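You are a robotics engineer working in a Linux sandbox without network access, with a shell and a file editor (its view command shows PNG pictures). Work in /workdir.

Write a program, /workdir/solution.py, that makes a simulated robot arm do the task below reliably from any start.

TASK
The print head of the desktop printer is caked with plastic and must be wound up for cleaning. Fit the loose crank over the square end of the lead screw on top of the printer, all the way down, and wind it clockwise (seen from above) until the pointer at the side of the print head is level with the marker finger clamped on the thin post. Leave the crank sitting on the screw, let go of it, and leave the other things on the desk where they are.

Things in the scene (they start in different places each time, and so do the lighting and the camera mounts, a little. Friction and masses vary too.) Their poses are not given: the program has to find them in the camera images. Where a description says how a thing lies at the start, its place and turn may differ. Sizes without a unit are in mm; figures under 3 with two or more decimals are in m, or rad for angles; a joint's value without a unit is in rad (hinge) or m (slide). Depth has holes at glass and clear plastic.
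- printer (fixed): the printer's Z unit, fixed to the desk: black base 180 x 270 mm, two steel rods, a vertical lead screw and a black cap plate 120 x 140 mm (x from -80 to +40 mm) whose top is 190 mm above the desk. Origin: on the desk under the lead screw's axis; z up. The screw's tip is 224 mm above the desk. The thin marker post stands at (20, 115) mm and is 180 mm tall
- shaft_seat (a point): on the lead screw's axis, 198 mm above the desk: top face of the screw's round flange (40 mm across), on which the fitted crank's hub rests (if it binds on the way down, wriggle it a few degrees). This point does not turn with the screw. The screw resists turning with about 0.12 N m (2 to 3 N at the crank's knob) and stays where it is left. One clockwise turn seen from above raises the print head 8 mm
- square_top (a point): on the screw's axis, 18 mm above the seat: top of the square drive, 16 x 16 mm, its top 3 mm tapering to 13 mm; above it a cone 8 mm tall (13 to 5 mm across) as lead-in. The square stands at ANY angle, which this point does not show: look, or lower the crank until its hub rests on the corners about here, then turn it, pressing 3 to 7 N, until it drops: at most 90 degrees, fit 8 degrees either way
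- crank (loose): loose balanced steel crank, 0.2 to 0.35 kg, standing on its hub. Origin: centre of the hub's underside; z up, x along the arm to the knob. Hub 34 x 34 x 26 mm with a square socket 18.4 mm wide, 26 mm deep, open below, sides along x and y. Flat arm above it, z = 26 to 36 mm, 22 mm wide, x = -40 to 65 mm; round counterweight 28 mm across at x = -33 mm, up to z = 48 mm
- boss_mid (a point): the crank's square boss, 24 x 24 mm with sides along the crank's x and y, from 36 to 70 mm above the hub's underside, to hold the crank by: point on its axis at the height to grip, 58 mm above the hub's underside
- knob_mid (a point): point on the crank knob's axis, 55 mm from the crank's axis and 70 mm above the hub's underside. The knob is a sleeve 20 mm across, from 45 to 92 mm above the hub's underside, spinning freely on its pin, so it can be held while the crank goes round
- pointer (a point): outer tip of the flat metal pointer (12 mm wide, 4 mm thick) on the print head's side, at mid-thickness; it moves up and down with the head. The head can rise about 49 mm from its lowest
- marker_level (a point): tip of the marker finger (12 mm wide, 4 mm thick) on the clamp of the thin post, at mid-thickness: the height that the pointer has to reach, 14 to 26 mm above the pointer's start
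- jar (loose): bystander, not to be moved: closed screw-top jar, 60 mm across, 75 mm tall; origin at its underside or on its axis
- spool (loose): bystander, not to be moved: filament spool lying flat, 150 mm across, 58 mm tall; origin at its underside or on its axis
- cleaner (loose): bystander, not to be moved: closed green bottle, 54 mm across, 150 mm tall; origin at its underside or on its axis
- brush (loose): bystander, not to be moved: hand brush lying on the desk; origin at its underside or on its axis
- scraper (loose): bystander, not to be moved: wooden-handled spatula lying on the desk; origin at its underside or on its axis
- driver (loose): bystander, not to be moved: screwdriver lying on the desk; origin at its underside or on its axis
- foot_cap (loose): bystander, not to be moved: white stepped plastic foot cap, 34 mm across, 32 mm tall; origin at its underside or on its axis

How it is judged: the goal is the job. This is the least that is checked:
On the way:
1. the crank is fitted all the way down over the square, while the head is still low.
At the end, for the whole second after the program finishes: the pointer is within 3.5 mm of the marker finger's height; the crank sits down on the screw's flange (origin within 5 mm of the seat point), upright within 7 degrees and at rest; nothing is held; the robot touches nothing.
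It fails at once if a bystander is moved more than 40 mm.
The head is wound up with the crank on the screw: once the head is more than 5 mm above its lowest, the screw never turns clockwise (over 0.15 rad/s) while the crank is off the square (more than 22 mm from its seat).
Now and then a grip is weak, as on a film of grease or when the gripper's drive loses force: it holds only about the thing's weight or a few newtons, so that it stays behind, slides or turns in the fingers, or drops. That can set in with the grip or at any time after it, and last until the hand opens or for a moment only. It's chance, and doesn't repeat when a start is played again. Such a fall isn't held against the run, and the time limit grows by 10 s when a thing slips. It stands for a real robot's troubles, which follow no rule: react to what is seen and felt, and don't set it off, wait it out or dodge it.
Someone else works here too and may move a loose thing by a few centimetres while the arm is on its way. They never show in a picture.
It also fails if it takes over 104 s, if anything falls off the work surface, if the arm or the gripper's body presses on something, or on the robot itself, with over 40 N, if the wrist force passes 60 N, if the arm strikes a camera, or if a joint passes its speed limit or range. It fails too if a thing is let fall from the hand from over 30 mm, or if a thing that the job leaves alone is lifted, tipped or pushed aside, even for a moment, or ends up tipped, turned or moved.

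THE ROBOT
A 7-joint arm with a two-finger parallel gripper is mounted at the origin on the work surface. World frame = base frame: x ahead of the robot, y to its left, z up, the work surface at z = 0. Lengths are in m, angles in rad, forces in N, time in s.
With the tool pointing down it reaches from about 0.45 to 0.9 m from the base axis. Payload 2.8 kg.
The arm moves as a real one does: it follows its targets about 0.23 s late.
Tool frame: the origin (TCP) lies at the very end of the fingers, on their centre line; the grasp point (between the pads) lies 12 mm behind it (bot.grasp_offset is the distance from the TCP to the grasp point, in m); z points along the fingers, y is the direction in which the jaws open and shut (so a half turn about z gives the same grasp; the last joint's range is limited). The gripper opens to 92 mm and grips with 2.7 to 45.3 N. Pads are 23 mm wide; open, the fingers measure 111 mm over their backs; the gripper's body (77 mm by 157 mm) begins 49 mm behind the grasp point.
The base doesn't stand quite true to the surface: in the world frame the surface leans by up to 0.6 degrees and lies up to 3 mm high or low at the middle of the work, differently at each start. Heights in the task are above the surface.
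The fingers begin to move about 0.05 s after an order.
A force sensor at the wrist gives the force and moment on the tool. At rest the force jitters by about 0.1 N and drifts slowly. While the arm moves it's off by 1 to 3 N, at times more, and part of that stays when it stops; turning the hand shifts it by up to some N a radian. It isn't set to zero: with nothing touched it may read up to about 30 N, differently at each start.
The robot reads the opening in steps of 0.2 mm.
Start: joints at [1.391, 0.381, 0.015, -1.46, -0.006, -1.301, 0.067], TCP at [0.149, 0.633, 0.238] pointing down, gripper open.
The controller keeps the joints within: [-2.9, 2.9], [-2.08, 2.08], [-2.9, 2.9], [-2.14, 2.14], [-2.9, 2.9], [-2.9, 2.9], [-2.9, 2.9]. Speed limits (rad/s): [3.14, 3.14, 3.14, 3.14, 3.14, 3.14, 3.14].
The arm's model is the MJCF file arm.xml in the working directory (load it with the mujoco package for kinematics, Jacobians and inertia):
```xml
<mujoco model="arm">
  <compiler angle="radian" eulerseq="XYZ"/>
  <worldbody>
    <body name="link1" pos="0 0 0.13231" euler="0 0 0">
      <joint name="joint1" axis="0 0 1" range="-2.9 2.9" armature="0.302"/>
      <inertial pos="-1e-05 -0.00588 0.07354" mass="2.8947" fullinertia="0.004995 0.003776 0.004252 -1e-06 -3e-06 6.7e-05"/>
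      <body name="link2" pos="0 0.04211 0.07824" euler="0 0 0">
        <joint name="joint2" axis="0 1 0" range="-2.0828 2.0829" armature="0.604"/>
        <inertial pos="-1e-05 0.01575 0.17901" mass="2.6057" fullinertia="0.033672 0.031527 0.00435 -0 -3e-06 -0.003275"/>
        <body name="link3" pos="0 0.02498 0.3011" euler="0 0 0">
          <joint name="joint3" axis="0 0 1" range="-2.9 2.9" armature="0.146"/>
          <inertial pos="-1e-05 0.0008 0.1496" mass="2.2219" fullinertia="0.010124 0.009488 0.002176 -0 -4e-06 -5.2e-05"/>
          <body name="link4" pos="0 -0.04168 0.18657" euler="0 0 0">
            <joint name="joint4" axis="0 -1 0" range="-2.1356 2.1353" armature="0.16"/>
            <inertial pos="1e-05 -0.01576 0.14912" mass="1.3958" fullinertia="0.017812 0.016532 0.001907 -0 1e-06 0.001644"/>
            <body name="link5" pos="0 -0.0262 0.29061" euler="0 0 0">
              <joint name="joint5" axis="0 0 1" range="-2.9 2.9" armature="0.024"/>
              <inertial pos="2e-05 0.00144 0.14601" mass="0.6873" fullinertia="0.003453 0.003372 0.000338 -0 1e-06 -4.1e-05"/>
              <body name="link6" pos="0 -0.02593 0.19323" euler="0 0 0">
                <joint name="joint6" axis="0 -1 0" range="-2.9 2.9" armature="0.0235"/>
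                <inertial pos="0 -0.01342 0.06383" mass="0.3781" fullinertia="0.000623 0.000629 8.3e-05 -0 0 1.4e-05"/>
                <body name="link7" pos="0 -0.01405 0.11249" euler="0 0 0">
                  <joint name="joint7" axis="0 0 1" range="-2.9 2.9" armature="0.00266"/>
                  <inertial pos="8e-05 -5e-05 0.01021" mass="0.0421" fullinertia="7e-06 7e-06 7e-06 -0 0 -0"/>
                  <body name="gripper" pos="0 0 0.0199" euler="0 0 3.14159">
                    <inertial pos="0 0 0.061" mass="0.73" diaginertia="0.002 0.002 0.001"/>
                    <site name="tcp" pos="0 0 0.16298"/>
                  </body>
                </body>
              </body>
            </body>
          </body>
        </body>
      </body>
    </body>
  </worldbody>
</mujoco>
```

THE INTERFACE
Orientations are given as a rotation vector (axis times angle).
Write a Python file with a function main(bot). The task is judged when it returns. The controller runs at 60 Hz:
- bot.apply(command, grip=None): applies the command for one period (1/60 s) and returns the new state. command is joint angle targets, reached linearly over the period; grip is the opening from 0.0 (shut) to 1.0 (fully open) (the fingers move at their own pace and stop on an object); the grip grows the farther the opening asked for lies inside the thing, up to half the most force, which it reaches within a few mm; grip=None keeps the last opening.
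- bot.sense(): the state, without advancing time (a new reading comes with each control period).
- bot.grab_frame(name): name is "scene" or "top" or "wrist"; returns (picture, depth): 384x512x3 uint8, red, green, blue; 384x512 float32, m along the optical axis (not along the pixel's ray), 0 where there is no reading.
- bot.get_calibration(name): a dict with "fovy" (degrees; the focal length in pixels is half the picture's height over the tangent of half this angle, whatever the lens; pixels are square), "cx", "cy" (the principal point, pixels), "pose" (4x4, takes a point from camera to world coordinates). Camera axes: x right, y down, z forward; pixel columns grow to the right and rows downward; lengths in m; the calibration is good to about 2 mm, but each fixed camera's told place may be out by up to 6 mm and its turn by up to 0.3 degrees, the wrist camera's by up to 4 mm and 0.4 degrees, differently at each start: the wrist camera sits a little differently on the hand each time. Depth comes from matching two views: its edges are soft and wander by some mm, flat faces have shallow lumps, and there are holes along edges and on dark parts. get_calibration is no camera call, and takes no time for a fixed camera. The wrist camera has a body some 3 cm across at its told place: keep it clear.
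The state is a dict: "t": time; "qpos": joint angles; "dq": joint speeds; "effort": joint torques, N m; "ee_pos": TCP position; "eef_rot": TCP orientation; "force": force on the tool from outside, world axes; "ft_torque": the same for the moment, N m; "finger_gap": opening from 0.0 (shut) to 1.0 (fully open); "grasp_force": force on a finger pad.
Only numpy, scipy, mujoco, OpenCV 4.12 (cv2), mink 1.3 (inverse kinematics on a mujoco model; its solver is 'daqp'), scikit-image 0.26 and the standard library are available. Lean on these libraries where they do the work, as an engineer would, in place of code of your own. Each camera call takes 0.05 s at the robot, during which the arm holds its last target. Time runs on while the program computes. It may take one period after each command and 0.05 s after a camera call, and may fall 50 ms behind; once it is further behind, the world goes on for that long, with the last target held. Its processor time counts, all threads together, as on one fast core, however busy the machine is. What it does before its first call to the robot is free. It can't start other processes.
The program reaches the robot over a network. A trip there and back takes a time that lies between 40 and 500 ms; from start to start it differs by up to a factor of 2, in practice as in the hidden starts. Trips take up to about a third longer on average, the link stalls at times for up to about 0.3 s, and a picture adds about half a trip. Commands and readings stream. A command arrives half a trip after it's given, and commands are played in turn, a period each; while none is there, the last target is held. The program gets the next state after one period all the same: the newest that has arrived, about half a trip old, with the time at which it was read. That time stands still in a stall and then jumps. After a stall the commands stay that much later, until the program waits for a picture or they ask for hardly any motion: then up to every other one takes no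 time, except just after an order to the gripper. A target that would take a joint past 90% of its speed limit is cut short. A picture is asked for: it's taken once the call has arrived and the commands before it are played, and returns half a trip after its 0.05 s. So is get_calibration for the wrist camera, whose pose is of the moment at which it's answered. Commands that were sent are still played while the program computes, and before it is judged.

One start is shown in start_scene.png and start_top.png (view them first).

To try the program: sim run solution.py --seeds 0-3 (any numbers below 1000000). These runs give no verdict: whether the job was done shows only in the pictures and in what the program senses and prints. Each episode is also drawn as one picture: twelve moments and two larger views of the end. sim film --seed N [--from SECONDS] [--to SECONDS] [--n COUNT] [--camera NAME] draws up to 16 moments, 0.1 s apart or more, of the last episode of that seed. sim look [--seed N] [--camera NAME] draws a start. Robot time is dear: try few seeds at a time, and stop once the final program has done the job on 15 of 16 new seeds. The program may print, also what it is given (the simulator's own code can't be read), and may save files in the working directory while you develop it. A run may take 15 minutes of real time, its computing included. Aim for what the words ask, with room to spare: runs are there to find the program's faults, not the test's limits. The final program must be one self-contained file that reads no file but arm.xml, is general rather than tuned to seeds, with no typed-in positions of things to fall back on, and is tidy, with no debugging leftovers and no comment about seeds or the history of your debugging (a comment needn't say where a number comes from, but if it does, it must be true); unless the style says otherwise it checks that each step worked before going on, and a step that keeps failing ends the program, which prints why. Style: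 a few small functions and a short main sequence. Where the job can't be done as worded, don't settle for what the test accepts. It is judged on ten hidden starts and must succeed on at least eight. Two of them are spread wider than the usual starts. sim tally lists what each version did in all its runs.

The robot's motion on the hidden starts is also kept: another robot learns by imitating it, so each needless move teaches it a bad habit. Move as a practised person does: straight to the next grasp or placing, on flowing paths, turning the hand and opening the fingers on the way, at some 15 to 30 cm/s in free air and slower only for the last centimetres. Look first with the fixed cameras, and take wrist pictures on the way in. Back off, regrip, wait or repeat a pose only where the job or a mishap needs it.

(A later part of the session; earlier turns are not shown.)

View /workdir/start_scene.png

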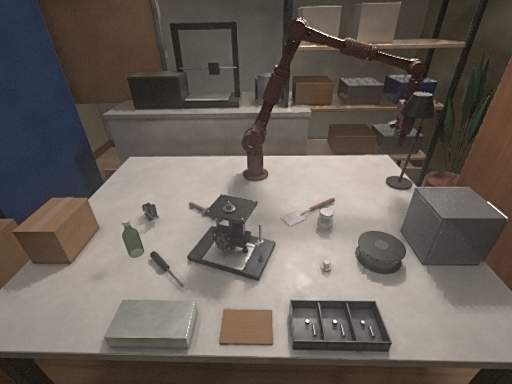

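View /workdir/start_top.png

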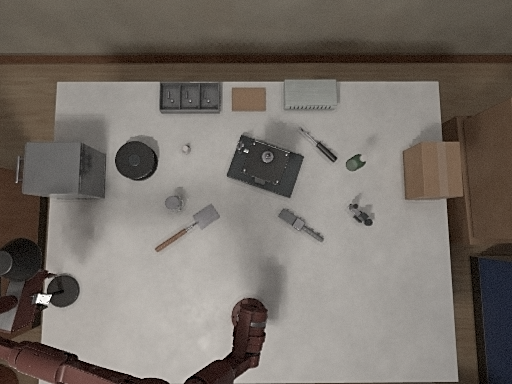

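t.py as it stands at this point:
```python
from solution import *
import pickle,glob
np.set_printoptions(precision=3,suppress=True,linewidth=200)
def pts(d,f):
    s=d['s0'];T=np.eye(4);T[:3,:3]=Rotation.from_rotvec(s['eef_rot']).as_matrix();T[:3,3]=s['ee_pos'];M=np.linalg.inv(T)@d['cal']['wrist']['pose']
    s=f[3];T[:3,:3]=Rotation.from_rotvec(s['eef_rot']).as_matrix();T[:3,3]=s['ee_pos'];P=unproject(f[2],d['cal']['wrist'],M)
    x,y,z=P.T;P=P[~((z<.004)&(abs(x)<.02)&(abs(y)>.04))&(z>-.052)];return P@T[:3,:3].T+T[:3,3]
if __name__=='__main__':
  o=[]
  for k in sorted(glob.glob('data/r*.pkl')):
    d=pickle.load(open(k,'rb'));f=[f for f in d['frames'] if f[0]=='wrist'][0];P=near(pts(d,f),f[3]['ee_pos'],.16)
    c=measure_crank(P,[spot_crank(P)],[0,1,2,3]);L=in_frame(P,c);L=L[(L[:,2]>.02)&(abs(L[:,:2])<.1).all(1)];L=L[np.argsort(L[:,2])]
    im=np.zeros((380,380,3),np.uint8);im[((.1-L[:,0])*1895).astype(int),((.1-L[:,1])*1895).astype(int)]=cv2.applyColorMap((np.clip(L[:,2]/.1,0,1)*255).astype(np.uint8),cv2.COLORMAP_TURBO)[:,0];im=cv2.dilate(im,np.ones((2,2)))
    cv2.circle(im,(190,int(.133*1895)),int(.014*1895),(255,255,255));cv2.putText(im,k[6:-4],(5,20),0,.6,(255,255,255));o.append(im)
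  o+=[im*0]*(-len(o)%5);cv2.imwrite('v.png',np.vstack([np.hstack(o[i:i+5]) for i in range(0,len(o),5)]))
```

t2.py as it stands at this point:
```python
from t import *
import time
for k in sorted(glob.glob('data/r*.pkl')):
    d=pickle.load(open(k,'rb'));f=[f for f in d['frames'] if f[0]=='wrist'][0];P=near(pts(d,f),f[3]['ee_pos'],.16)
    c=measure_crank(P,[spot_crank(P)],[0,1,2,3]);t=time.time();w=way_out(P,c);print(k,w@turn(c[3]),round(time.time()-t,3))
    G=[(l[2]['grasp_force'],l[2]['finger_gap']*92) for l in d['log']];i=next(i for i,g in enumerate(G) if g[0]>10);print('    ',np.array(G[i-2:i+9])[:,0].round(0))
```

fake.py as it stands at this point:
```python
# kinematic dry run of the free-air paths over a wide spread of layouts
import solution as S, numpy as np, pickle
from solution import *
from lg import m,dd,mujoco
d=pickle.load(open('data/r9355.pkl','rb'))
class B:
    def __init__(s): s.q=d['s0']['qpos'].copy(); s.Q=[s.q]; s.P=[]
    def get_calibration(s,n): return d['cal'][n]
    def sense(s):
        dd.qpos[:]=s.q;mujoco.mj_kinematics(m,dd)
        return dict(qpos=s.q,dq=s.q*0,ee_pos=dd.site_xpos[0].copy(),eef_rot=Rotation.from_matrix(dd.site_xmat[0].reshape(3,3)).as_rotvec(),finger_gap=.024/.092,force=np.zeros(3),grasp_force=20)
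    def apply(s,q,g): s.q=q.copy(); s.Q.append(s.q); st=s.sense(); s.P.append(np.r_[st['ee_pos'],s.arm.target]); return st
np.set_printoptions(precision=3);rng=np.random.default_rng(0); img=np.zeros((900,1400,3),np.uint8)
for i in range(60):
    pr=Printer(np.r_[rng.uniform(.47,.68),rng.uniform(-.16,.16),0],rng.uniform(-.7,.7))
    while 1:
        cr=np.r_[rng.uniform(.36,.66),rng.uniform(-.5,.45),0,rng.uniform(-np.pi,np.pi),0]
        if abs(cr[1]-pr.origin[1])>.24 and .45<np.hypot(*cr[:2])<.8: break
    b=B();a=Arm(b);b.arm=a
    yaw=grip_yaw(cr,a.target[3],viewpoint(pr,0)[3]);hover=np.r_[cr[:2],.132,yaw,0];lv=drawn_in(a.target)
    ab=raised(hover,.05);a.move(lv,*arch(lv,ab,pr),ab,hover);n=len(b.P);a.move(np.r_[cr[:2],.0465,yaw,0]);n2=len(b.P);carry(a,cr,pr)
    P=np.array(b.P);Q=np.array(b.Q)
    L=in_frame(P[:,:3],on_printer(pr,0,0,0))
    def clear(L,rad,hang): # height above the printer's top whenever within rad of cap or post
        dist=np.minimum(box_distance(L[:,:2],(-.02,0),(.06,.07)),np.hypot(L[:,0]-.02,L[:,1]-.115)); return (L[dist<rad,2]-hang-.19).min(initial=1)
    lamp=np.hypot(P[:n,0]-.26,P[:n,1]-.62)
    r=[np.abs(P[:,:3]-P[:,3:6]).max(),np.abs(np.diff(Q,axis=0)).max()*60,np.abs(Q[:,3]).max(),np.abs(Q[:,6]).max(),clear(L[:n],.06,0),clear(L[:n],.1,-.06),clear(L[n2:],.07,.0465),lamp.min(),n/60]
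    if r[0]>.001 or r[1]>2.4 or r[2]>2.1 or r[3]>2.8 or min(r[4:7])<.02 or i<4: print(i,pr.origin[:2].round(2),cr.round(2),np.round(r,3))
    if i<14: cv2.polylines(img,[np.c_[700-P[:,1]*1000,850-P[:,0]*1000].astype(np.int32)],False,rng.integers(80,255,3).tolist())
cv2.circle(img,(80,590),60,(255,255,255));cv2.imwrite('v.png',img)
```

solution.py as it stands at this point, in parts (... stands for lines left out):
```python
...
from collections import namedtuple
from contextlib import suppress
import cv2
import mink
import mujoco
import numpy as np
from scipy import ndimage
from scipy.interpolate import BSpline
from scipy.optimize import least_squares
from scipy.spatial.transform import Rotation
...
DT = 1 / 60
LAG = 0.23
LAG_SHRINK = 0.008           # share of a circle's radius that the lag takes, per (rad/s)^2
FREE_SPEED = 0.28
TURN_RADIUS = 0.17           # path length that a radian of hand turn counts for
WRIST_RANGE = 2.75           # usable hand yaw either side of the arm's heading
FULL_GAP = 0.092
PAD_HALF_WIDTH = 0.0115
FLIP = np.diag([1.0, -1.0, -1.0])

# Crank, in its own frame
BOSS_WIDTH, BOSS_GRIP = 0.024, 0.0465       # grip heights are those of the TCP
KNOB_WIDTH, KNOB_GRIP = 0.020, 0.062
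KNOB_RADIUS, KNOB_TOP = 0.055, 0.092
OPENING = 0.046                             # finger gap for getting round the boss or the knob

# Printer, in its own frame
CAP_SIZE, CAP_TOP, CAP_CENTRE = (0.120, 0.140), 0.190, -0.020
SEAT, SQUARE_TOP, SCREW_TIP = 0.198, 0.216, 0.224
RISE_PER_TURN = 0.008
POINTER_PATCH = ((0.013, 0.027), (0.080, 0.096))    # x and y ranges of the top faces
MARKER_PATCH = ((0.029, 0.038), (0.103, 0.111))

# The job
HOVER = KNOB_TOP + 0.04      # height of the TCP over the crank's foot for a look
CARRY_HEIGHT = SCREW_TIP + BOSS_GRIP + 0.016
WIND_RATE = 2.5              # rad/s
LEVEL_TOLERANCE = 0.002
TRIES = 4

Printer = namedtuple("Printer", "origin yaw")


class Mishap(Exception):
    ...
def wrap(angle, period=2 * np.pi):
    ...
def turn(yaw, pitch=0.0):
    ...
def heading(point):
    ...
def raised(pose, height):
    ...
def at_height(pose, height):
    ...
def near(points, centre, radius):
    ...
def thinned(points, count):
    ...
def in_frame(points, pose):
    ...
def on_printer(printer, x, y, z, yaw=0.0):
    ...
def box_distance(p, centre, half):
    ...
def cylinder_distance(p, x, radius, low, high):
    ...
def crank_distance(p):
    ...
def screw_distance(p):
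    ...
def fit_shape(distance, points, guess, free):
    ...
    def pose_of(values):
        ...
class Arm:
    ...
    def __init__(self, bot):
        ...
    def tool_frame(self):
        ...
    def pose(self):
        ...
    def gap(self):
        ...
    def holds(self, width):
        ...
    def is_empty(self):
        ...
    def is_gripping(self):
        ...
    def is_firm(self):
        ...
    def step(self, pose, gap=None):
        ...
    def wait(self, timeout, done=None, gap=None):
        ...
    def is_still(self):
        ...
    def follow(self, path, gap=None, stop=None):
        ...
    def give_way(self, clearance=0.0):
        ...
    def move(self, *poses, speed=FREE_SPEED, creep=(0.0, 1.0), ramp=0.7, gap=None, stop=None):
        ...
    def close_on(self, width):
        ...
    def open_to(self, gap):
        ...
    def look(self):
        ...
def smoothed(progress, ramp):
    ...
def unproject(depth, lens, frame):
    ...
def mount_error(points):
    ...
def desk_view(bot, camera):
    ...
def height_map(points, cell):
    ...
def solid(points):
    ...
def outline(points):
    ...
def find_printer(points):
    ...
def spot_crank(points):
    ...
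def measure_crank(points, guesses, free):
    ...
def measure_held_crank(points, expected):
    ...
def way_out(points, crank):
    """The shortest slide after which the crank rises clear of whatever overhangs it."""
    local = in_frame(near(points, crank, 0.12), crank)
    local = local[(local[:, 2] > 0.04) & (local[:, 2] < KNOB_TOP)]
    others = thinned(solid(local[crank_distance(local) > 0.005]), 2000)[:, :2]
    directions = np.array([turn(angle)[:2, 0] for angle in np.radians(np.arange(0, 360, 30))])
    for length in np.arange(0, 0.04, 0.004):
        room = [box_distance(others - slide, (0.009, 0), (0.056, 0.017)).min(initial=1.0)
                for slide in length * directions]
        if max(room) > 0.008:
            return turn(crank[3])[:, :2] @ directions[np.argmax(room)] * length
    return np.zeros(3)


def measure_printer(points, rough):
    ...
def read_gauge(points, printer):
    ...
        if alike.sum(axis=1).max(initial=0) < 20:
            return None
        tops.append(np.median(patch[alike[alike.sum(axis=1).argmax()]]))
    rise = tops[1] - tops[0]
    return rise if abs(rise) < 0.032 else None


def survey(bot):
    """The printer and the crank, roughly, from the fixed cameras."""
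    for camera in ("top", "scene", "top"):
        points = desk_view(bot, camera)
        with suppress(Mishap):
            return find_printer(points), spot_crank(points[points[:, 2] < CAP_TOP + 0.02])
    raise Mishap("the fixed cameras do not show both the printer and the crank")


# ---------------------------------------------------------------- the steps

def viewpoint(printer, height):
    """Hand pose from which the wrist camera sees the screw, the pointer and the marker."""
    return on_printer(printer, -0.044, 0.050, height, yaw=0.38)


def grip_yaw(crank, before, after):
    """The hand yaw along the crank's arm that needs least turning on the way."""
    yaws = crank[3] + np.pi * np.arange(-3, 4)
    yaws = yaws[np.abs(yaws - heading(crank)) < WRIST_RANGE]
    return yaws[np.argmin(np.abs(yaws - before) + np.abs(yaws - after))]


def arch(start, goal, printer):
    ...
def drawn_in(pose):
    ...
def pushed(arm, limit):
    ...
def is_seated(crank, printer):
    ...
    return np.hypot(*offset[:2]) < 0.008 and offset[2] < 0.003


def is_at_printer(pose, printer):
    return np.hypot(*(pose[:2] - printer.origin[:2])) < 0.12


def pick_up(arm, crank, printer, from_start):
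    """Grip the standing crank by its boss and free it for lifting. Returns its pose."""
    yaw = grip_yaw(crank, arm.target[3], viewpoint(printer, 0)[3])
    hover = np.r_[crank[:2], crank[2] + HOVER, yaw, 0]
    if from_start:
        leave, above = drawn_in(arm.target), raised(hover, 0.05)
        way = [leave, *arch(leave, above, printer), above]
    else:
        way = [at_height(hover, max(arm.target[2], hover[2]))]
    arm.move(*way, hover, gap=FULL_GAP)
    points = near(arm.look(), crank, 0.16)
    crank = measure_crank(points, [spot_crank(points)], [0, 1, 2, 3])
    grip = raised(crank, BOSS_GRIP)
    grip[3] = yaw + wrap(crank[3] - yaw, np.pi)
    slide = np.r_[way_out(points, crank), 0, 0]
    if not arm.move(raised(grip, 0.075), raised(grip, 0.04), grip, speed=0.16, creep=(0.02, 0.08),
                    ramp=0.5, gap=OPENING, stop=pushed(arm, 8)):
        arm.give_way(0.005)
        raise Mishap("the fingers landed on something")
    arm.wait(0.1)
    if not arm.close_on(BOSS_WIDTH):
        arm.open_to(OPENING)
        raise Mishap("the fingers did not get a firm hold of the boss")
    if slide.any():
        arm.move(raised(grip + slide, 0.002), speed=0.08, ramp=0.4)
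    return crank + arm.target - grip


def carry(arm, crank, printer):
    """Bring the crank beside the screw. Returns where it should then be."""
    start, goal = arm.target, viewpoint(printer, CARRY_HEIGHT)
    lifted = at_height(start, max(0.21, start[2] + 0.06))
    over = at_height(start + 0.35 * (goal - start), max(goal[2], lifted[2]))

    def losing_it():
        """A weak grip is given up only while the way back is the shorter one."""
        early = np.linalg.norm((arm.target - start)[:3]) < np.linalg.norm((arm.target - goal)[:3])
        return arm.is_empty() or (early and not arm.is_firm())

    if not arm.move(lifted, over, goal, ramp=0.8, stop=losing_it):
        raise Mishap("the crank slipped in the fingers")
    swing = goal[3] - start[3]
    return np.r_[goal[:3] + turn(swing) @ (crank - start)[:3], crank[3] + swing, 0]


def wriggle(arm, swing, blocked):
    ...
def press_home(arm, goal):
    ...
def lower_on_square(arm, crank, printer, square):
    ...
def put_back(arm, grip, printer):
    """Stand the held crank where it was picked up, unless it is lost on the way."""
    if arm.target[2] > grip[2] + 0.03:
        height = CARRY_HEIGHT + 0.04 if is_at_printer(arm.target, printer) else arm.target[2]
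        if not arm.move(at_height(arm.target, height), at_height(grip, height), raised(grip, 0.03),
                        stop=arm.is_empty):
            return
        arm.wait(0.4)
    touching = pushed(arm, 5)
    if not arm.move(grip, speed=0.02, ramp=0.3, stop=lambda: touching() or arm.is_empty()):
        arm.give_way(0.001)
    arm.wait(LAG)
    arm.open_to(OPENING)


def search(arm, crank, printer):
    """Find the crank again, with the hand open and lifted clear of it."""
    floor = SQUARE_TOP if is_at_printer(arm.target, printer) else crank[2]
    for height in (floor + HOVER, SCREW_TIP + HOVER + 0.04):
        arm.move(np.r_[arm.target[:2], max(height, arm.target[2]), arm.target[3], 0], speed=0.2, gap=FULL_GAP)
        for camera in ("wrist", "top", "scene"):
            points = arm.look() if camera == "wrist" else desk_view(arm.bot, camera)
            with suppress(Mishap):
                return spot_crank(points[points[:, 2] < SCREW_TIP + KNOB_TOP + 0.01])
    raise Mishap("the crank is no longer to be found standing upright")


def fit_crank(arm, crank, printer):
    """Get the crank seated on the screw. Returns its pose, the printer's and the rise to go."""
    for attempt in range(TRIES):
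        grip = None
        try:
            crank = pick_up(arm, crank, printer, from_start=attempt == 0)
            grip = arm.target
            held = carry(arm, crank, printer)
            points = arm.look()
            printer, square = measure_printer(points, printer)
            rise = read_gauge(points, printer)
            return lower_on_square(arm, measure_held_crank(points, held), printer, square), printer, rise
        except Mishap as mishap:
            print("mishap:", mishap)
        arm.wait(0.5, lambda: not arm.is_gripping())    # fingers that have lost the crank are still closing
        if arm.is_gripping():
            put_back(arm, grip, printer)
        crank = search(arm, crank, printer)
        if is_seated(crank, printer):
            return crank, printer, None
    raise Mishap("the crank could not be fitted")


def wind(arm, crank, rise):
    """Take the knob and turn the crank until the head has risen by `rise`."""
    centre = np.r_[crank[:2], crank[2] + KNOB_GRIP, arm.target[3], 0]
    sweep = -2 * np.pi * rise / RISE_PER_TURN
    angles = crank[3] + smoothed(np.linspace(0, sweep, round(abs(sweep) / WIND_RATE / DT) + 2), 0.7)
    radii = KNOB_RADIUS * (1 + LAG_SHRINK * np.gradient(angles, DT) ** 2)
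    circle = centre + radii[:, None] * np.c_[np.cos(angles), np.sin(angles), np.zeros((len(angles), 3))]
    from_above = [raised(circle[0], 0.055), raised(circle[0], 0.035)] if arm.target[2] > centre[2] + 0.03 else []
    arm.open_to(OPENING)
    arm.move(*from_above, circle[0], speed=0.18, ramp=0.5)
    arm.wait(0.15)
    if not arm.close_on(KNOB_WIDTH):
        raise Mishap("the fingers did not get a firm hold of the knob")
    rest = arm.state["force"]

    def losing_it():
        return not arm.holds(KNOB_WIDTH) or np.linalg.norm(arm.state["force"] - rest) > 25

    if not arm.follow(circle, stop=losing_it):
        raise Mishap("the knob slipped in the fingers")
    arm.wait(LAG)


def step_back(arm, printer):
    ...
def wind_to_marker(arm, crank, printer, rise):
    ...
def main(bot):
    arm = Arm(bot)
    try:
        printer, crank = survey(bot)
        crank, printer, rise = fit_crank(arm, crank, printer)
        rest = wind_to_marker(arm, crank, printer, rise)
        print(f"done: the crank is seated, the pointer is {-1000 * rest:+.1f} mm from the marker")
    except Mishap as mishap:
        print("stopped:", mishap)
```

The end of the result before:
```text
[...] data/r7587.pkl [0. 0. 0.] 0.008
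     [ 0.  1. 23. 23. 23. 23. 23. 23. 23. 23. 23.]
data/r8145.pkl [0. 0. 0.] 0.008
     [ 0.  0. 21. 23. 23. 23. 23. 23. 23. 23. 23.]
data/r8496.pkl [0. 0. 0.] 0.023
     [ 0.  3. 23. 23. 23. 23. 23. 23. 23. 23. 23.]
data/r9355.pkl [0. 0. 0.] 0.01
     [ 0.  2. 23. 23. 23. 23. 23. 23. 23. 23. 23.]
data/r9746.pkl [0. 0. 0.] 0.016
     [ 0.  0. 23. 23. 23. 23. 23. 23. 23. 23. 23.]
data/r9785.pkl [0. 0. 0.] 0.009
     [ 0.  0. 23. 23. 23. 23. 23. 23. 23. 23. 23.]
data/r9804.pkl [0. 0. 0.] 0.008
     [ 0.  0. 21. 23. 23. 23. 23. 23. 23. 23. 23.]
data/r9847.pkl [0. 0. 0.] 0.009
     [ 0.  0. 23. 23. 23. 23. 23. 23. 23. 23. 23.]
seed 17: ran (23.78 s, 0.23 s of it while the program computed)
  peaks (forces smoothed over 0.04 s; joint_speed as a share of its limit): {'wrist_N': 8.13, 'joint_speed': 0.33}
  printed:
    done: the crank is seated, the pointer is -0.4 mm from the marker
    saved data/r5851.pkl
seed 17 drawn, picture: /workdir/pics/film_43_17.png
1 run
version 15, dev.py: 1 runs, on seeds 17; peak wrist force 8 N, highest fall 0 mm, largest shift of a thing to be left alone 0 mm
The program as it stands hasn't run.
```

```bash
cd /workdir; sim run solution.py --seeds 200-207 | grep -v -e drawn -e printed; sim tally | tail -1
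```

```text
seed 200: ran (27.77 s, 0.3 s of it while the program computed)
  peaks (forces smoothed over 0.04 s; joint_speed as a share of its limit): {'wrist_N': 10.01, 'joint_speed': 0.24}
    mishap: the crank slipped in the fingers
    done: the crank is seated, the pointer is -0.3 mm from the marker
seed 201: ran (24.93 s, 0.14 s of it while the program computed)
  peaks (forces smoothed over 0.04 s; joint_speed as a share of its limit): {'wrist_N': 10.44, 'joint_speed': 0.34}
    done: the crank is seated, the pointer is +0.1 mm from the marker
seed 202: ran (24.94 s, 0.27 s of it while the program computed)
  peaks (forces smoothed over 0.04 s; joint_speed as a share of its limit): {'wrist_N': 6.26, 'joint_speed': 0.4}
    done: the crank is seated, the pointer is -0.5 mm from the marker
seed 203: ran (27.54 s, 0.13 s of it while the program computed)
  peaks (forces smoothed over 0.04 s; joint_speed as a share of its limit): {'wrist_N': 9.22, 'joint_speed': 0.34}; upsets: ['crank was moved 23 mm at 5.7 s']
    done: the crank is seated, the pointer is -0.3 mm from the marker
seed 204: ran (21.51 s, 0.17 s of it while the program computed)
  peaks (forces smoothed over 0.04 s; joint_speed as a share of its limit): {'wrist_N': 9.82, 'joint_speed': 0.4}
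    done: the crank is seated, the pointer is -0.2 mm from the marker
seed 205: ran (24.0 s, 0.13 s of it while the program computed)
  peaks (forces smoothed over 0.04 s; joint_speed as a share of its limit): {'wrist_N': 8.62, 'joint_speed': 0.21}; upsets: ['crank was moved 21 mm at 4.6 s']
    done: the crank is seated, the pointer is +0.2 mm from the marker
seed 206: ran (25.97 s, 0.26 s of it while the program computed)
  peaks (forces smoothed over 0.04 s; joint_speed as a share of its limit): {'wrist_N': 7.78, 'joint_speed': 0.21}; upsets: ['crank was moved 22 mm at 4.9 s']
    done: the crank is seated, the pointer is -0.7 mm from the marker
seed 207: ran (26.92 s, 0.12 s of it while the program computed)
  peaks (forces smoothed over 0.04 s; joint_speed as a share of its limit): {'wrist_N': 6.85, 'joint_speed': 0.32}; upsets: ['crank was moved 16 mm at 4.8 s']
    done: the crank is seated, the pointer is -0.3 mm from the marker
8 run
version 16, solution.py as it stands: 8 runs, on seeds 200-207; peak wrist force 10 N, highest fall 0 mm, largest shift of a thing to be left alone 0 mm
```

```bash
cd /workdir; sim run solution.py --seeds 208-215 | grep -v -e printed; sim tally | tail -1; sim film --seed 200 --from 4 --to 13 --n 16 --camera wrist
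```

```text
seed 208: ran (25.6 s, 0.16 s of it while the program computed)
  peaks (forces smoothed over 0.04 s; joint_speed as a share of its limit): {'wrist_N': 7.92, 'joint_speed': 0.33}
    done: the crank is seated, the pointer is -0.2 mm from the marker
seed 209: ran (26.5 s, 0.15 s of it while the program computed)
  peaks (forces smoothed over 0.04 s; joint_speed as a share of its limit): {'wrist_N': 8.56, 'joint_speed': 0.4}
    done: the crank is seated, the pointer is -0.4 mm from the marker
seed 210: ran (26.02 s, 0.14 s of it while the program computed)
  peaks (forces smoothed over 0.04 s; joint_speed as a share of its limit): {'wrist_N': 6.49, 'joint_speed': 0.32}; upsets: ['crank was moved 23 mm at 5.5 s']
    done: the crank is seated, the pointer is -0.8 mm from the marker
seed 211: ran (26.32 s, 0.2 s of it while the program computed)
  peaks (forces smoothed over 0.04 s; joint_speed as a share of its limit): {'wrist_N': 7.32, 'joint_speed': 0.23}; upsets: ['crank was moved 22 mm at 4.5 s']
    done: the crank is seated, the pointer is -0.0 mm from the marker
seed 212: ran (25.86 s, 0.14 s of it while the program computed)
  peaks (forces smoothed over 0.04 s; joint_speed as a share of its limit): {'wrist_N': 8.61, 'joint_speed': 0.28}
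    done: the crank is seated, the pointer is -0.2 mm from the marker
seed 213: ran (26.41 s, 0.2 s of it while the program computed)
  peaks (forces smoothed over 0.04 s; joint_speed as a share of its limit): {'wrist_N': 9.15, 'joint_speed': 0.21}
    done: the crank is seated, the pointer is -0.9 mm from the marker
seed 214: stopped at 4.96 s: the force at the wrist passed 60 N (4.96 s, 0.08 s of it while the program computed)
  peaks (forces smoothed over 0.04 s; joint_speed as a share of its limit): {'wrist_N': 60.0, 'joint_speed': 0.18}; upsets: ['crank was moved 24 mm at 2.8 s']
seed 215: ran (24.68 s, 0.13 s of it while the program computed)
  peaks (forces smoothed over 0.04 s; joint_speed as a share of its limit): {'wrist_N': 6.64, 'joint_speed': 0.3}; upsets: ['crank was moved 25 mm at 4.4 s']
    done: the crank is seated, the pointer is +0.2 mm from the marker
seed 208 drawn, picture: /workdir/pics/film_59_208.png
seed 209 drawn, picture: /workdir/pics/film_59_209.png
seed 210 drawn, picture: /workdir/pics/film_59_210.png
seed 211 drawn, picture: /workdir/pics/film_59_211.png
seed 212 drawn, picture: /workdir/pics/film_59_212.png
seed 213 drawn, picture: /workdir/pics/film_59_213.png
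seed 214 drawn, picture: /workdir/pics/film_59_214.png
seed 215 drawn, picture: /workdir/pics/film_59_215.png
8 run
version 16, solution.py as it stands: 16 runs, on seeds 200-215; peak wrist force 60 N, highest fall 0 mm, largest shift of a thing to be left alone 0 mm
picture: /workdir/pics/part_2_200.png
```

```bash
cd /workdir; sim film --seed 214 --from 2.2 --to 4.96 --n 16 --camera wrist
```

View /workdir/pics/film_59_214.png

View /workdir/pics/part_2_200.png

```text
picture: /workdir/pics/part_3_214.png
```

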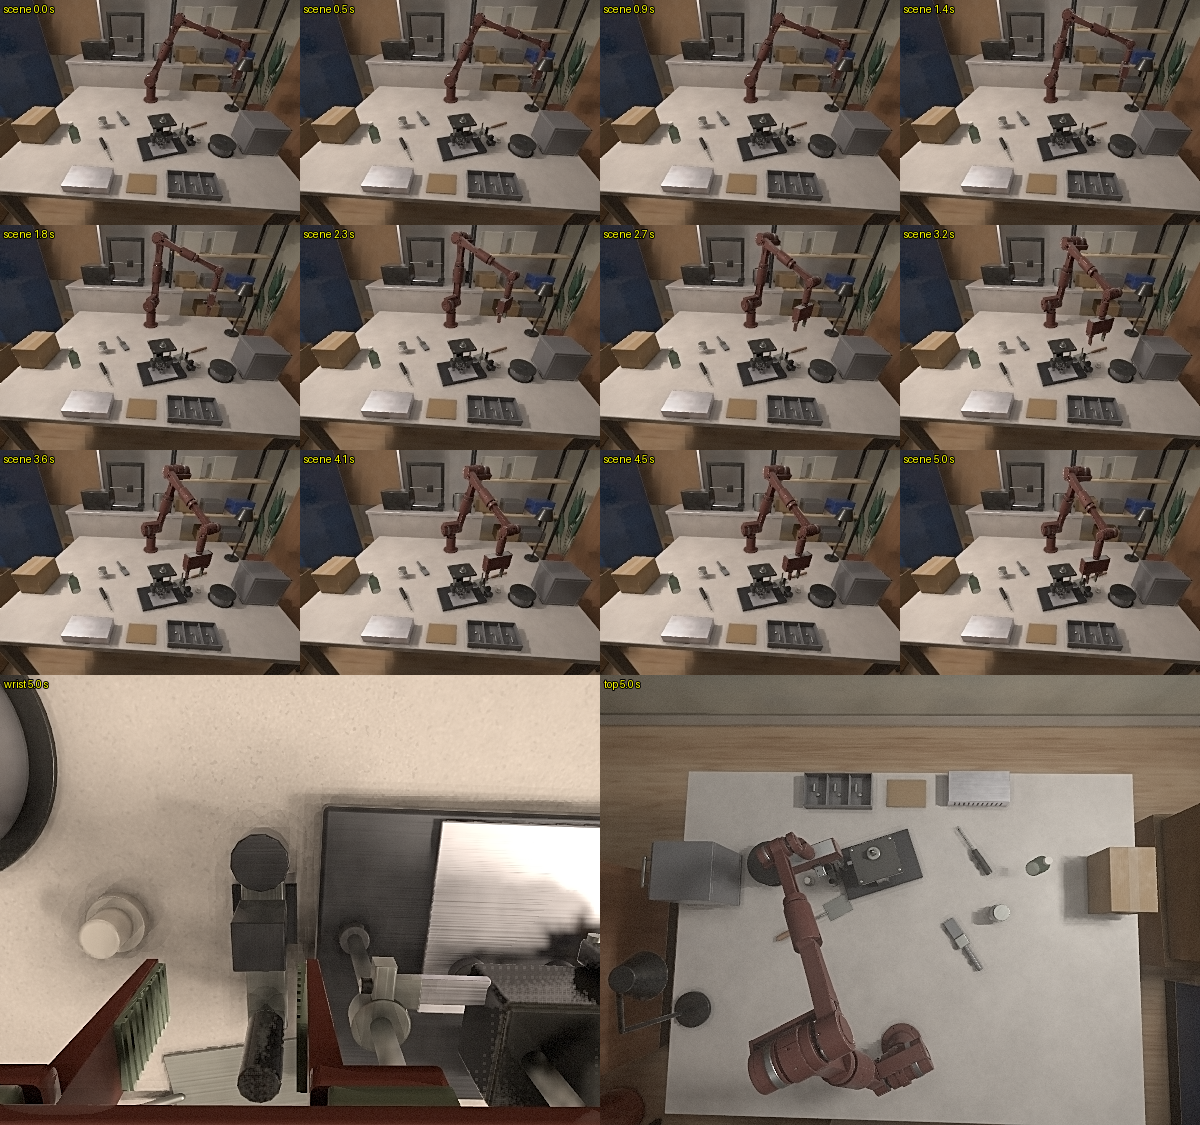

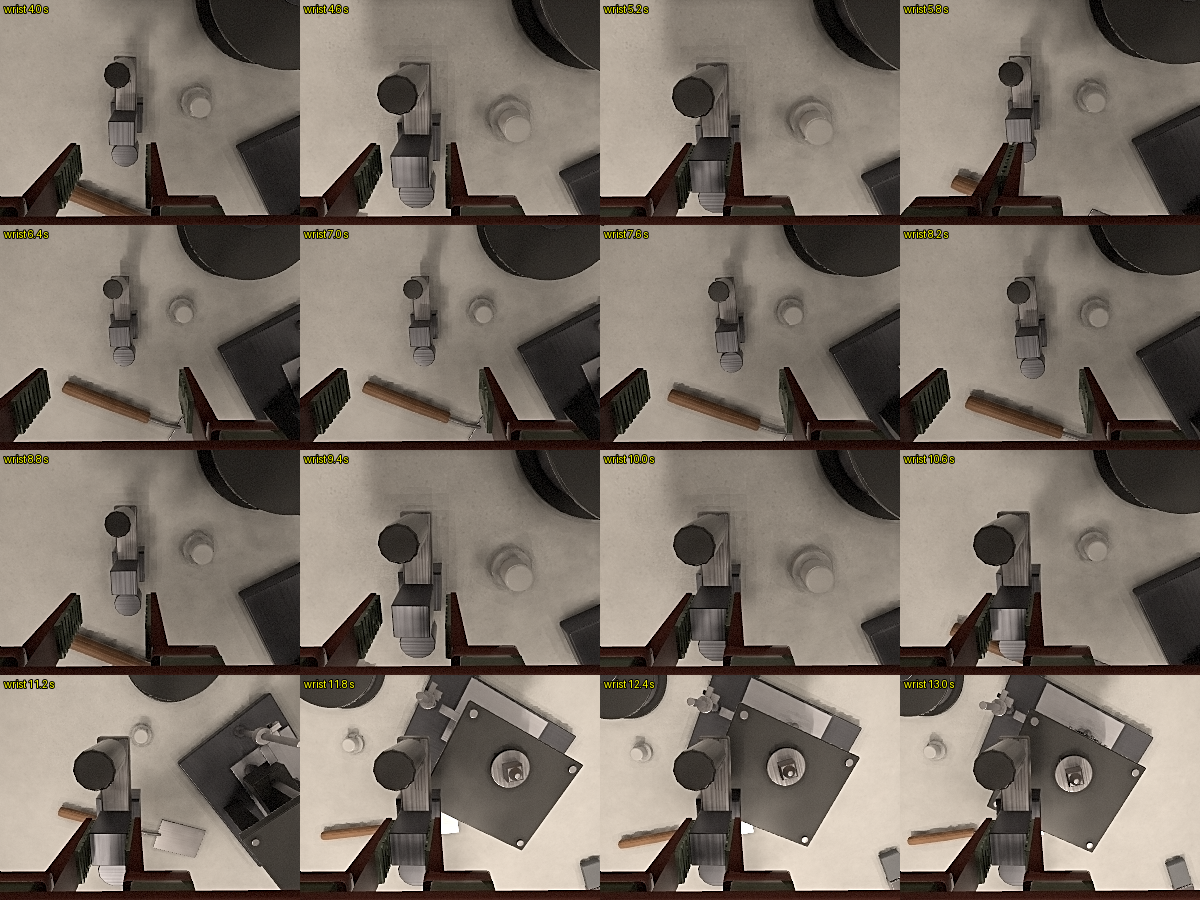

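```bash
cd /workdir; cp solution.py sol_v16.txt; cat ed.py > e1.py; cat >> e1.py <<'E'
rep("FLIP = ","""BODY_BOX = ((0, 0, 0.16), (0.0385, 0.0785, 0.10))           # centre and half sizes, z up from the TCP
CAMERA_BOX = ((0.079, -0.024, 0.178), (0.018, 0.018, 0.05))
FLIP = """)
rep("KNOB_WIDTH, KNOB_GRIP","CROSS_GRIP = 0.053                          # with one finger over the counterweight\nKNOB_WIDTH, KNOB_GRIP")
rep("RISE_PER_TURN = ","POST_TOP = (0.020, 0.115, 0.180)\nRISE_PER_TURN = ")
rep("WIND_RATE = ","ROOM = 0.025                 # wanted between the hand and tall things\nWIND_RATE = ")
rep("(local[:, 2] < KNOB_TOP)]","(local[:, 2] < KNOB_TOP + 0.025)]")
between("def survey","# ---------------------------------------------------------------- the steps",'''def tall_things(points, printer):
    """Points on what could meet the gripper's body. The post is too thin to show from afar."""
    post = on_printer(printer, *POST_TOP)[:3]
    tall = points[(points[:, 2] > KNOB_TOP + 0.025) & (points[:, 2] < SCREW_TIP)]
    return np.vstack([tall[np.hypot(*(tall - post)[:, :2].T) > 0.04], post])


def survey(bot):
    """The printer, the crank and the tall things about, roughly, from the fixed cameras."""
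    for camera in ("top", "scene", "top"):
        points = desk_view(bot, camera)
        with suppress(Mishap):
            printer = find_printer(points)
            return printer, spot_crank(points[points[:, 2] < CAP_TOP + 0.02]), tall_things(points, printer)
    raise Mishap("the fixed cameras do not show both the printer and the crank")


''')
between("def grip_yaw","def arch",'''def hover_height(crank, tall):
    """Height from which the hand can look at the crank and turn freely."""
    return max(crank[2] + HOVER, near(tall, crank, 0.13)[:, 2].max(initial=0) + 0.03)


def choose_grip(crank, tall, before, after):
    """The hand pose on the boss that leaves room and needs least turning, and the room it leaves.

    The fingers lie along the crank's sides unless that brings the hand too near something tall.
    """
    tall = near(tall, crank, 0.16)
    options = []
    for quarter in range(-8, 9):
        yaw, across = crank[3] + quarter * np.pi / 2, quarter % 2
        if abs(yaw - heading(crank)) > WRIST_RANGE:
            continue
        for offset in (0, -0.005, 0.005):
            grip = np.r_[crank[:3] + turn(yaw) @ [offset, 0, CROSS_GRIP if across else BOSS_GRIP], yaw, 0]
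            room = min(box_distance(in_frame(tall, grip), *box).min(initial=ROOM) for box in (BODY_BOX, CAMERA_BOX))
            cost = 1.2 * abs(yaw - before) + abs(yaw - after) + 5 * across + 20 * abs(offset) - 600 * room
            options.append((cost, grip, room))
    return min(options, key=lambda option: option[0])[1:]


''')
between("def pick_up","        arm.give_way(0.005)",'''def pick_up(arm, crank, printer, tall, from_start):
    """Grip the standing crank by its boss and free it for lifting. Returns its pose."""
    next_yaw = viewpoint(printer, 0)[3]
    hover = at_height(choose_grip(crank, tall, arm.target[3], next_yaw)[0], hover_height(crank, tall))
    if from_start:
        leave, above = drawn_in(arm.target), raised(hover, 0.05)
        way = [leave, *arch(leave, above, printer), above]
    else:
        way = [at_height(hover, max(arm.target[2], hover[2]))]
    arm.move(*way, hover, gap=FULL_GAP)
    points = near(arm.look(), crank, 0.16)
    crank = measure_crank(points, [spot_crank(points)], [0, 1, 2, 3])
    grip, room = choose_grip(crank, tall, hover[3], next_yaw)
    if room < -0.005:
        raise Mishap("the hand has no room at the crank")
    slide = np.r_[way_out(points, crank), 0, 0]
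    if not arm.move(at_height(grip, hover[2] - 0.005), at_height(grip, hover[2] - 0.04), grip,
                    speed=0.16 if room > ROOM / 2 else 0.08, creep=(0.02, 0.08), ramp=0.5,
                    gap=OPENING, stop=pushed(arm, 8)):
''')
rep("def carry(arm, crank, printer):","def carry(arm, crank, printer, tall):")
rep("""    lifted = at_height(start, max(0.21, start[2] + 0.06))
    over = at_height(start + 0.35 * (goal - start), max(goal[2], lifted[2]))
""","""    free = at_height(start, hover_height(crank, tall))
    over = at_height(start + 0.35 * (goal - start), max(goal[2], free[2] + 0.06))
""")
rep("arm.move(lifted, over, goal,","arm.move(raised(free, -0.04), raised(free, 0.06), over, goal,")
rep("""        if not arm.move(at_height(arm.target, height), at_height(grip, height), raised(grip, 0.03),
                        stop=arm.is_empty):
""","""        above, low = at_height(grip, height), raised(grip, 0.03)
        if not arm.move(at_height(arm.target, height), above, 0.7 * above + 0.3 * low, low, stop=arm.is_empty):
""")
between("def search","        for camera in (\"wrist\"",'''def search(arm, crank, printer, tall):
    """Find the crank again, with the hand open and lifted clear of it."""
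    clear = SQUARE_TOP + HOVER if is_at_printer(arm.target, printer) else hover_height(crank, tall)
    for height in (clear, SCREW_TIP + HOVER + 0.04):
        arm.move(np.r_[arm.target[:2], max(height, arm.target[2]), arm.target[3], 0], speed=0.2, gap=OPENING)
        arm.open_to(FULL_GAP)
''')
rep("def fit_crank(arm, crank, printer):","def fit_crank(arm, crank, printer, tall):")
rep("pick_up(arm, crank, printer, from_start=","pick_up(arm, crank, printer, tall, from_start=")
rep("held = carry(arm, crank, printer)","held = carry(arm, crank, printer, tall)")
rep("crank = search(arm, crank, printer)","crank = search(arm, crank, printer, tall)")
rep("printer, crank = survey(bot)","printer, crank, tall = survey(bot)")
rep("= fit_crank(arm, crank, printer)","= fit_crank(arm, crank, printer, tall)")
rep("""    from_above = [raised(circle[0], 0.055), raised(circle[0], 0.035)] if arm.target[2] > centre[2] + 0.03 else []
    arm.open_to(OPENING)
    arm.move(*from_above, circle[0], speed=0.18, ramp=0.5)
    arm.wait(0.15)
    if not arm.close_on(KNOB_WIDTH):
        raise Mishap("the fingers did not get a firm hold of the knob")
""","""    take_knob(arm, circle[0], crank)
""")
rep("def wind(arm",'''def take_knob(arm, grip, crank):
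    """Slide the fingers along the crank to its knob if they straddle it, else go over the top."""
    straddling = arm.target[2] < grip[2] and abs(wrap(arm.target[3] - crank[3], np.pi)) < 0.2
    above = raised(grip, 0.055)
    way = [] if straddling else [at_height(arm.target, above[2]), above, raised(grip, 0.035)]
    arm.open_to(OPENING)
    arm.move(*way, grip, speed=0.18, ramp=0.5)
    arm.wait(0.15)
    if not arm.close_on(KNOB_WIDTH):
        raise Mishap("the fingers did not get a firm hold of the knob")


def wind(arm''')
open('solution.py','w').write(s)
E
python e1.py; awk 'length>120' solution.py
cat > t2.py <<'E'
from t import *
import time
for k in sorted(glob.glob('data/r*.pkl')):
    d=pickle.load(open(k,'rb'))
    class B:
        def get_calibration(s,n): return d['cal'][n]
        def grab_frame(s,n): return d['frames'][0][1:3]
    pr,cr,tall=survey(B());t=time.time();g,room=choose_grip(cr,tall,1.34,viewpoint(pr,0)[3]);t=time.time()-t
    f=[f for f in d['frames'] if f[0]=='wrist'][0];P=near(pts(d,f),f[3]['ee_pos'],.16);c=measure_crank(P,[spot_crank(P)],[0,1,2,3])
    print(k,(g-cr),round(room,3),round(hover_height(cr,tall),3),way_out(P,c),round(t,3))
E
python t2.py
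sed -i 's/yaw=grip_yaw(cr,a.target\[3\],viewpoint(pr,0)\[3\])/tall=on_printer(pr,*POST_TOP)[None,:3];yaw=choose_grip(cr,tall,a.target[3],viewpoint(pr,0)[3])[0][3]/; s/carry(a,cr,pr)/carry(a,cr,pr,tall)/; s/grasp_force=20/grasp_force=20,t=0/' fake.py; python fake.py
cat solution.py rec.py > dev.py; sim run dev.py --seeds 214
```

```text
data/r1163.pkl [0.    0.    0.046 3.142 0.   ] 0.025 0.129 [ 0. -0.  0.] 0.001
data/r1254.pkl [0.    0.    0.046 3.142 0.   ] 0.025 0.13 [-0. -0.  0.] 0.001
data/r2005.pkl [0.    0.    0.046 0.    0.   ] 0.025 0.124 [0. 0. 0.] 0.001
data/r2793.pkl [ 0.     0.     0.046 -3.142  0.   ] 0.025 0.122 [-0.  0.  0.] 0.002
data/r3370.pkl [0.    0.    0.046 3.142 0.   ] 0.025 0.128 [ 0. -0.  0.] 0.001
data/r352.pkl [0.    0.    0.046 0.    0.   ] 0.025 0.185 [0. 0. 0.] 0.001
data/r4592.pkl [0.    0.    0.046 0.    0.   ] 0.025 0.129 [-0.  0.  0.] 0.001
data/r5851.pkl [0.    0.    0.046 3.142 0.   ] 0.025 0.127 [ 0.005 -0.015  0.   ] 0.001
data/r5895.pkl [0.    0.    0.046 0.    0.   ] 0.025 0.129 [0. 0. 0.] 0.001
data/r6674.pkl [0.    0.    0.046 0.    0.   ] 0.025 0.13 [ 0. -0.  0.] 0.001
data/r7587.pkl [0.    0.    0.046 3.142 0.   ] 0.025 0.124 [ 0. -0.  0.] 0.001
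data/r8145.pkl [0.    0.    0.046 3.142 0.   ] 0.025 0.13 [-0. -0.  0.] 0.001
data/r8496.pkl [0.    0.    0.046 0.    0.   ] 0.025 0.127 [-0.  0.  0.] 0.001
data/r9355.pkl [0.    0.    0.046 0.    0.   ] 0.025 0.129 [0. 0. 0.] 0.001
data/r9746.pkl [0.    0.    0.046 0.    0.   ] 0.025 0.128 [ 0. -0.  0.] 0.001
data/r9785.pkl [ 0.     0.     0.046 -3.142  0.   ] 0.025 0.181 [-0.  0.  0.] 0.001
data/r9804.pkl [0.    0.    0.046 0.    0.   ] 0.025 0.127 [0. 0. 0.] 0.001
data/r9847.pkl [0.    0.    0.046 0.    0.   ] 0.025 0.13 [0. 0. 0.] 0.001
0 [ 0.600 -0.070] [0.360 0.270 0.000 2.590 0.000] [0.000 0.763 2.129 1.285 1.000 1.000 0.047 0.113 2.817]
1 [0.580 0.140] [ 0.580 -0.330  0.000  2.280  0.000] [0.000 0.662 1.923 0.439 0.075 0.132 0.045 0.113 5.133]
2 [ 0.530 -0.020] [0.510 0.350 0.000 2.730 0.000] [0.000 0.671 1.917 1.088 1.000 1.000 0.046 0.113 2.950]
3 [0.540 0.030] [ 0.480  0.350  0.000 -1.710  0.000] [0.000 0.686 1.927 0.726 1.000 1.000 0.046 0.113 2.567]
13 [ 0.500 -0.030] [ 0.370  0.280  0.000 -0.530  0.000] [0.000 1.472 2.102 1.874 1.000 1.000 0.041 0.113 2.617]
32 [0.620 0.050] [ 0.380 -0.270  0.000  0.470  0.000] [0.000 0.684 2.106 0.985 1.000 1.000 0.043 0.113 4.467]
seed 214: ran (25.94 s, 0.23 s of it while the program computed)
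  peaks (forces smoothed over 0.04 s; joint_speed as a share of its limit): {'wrist_N': 12.62, 'joint_speed': 0.36}; upsets: ['crank was moved 24 mm at 3.3 s']
  printed:
    PIC top 0.34 dq 0.001
    PIC wrist 3.82 dq 0.01
    PIC wrist 8.87 dq 0.037
    PIC wrist 11.85 dq 0.001
    PIC wrist 24.44 dq 0.03
    done: the crank is seated, the pointer is -0.4 mm from the marker
    saved data/r2149.pkl
seed 214 drawn, picture: /workdir/pics/film_60_214.png
1 run
```

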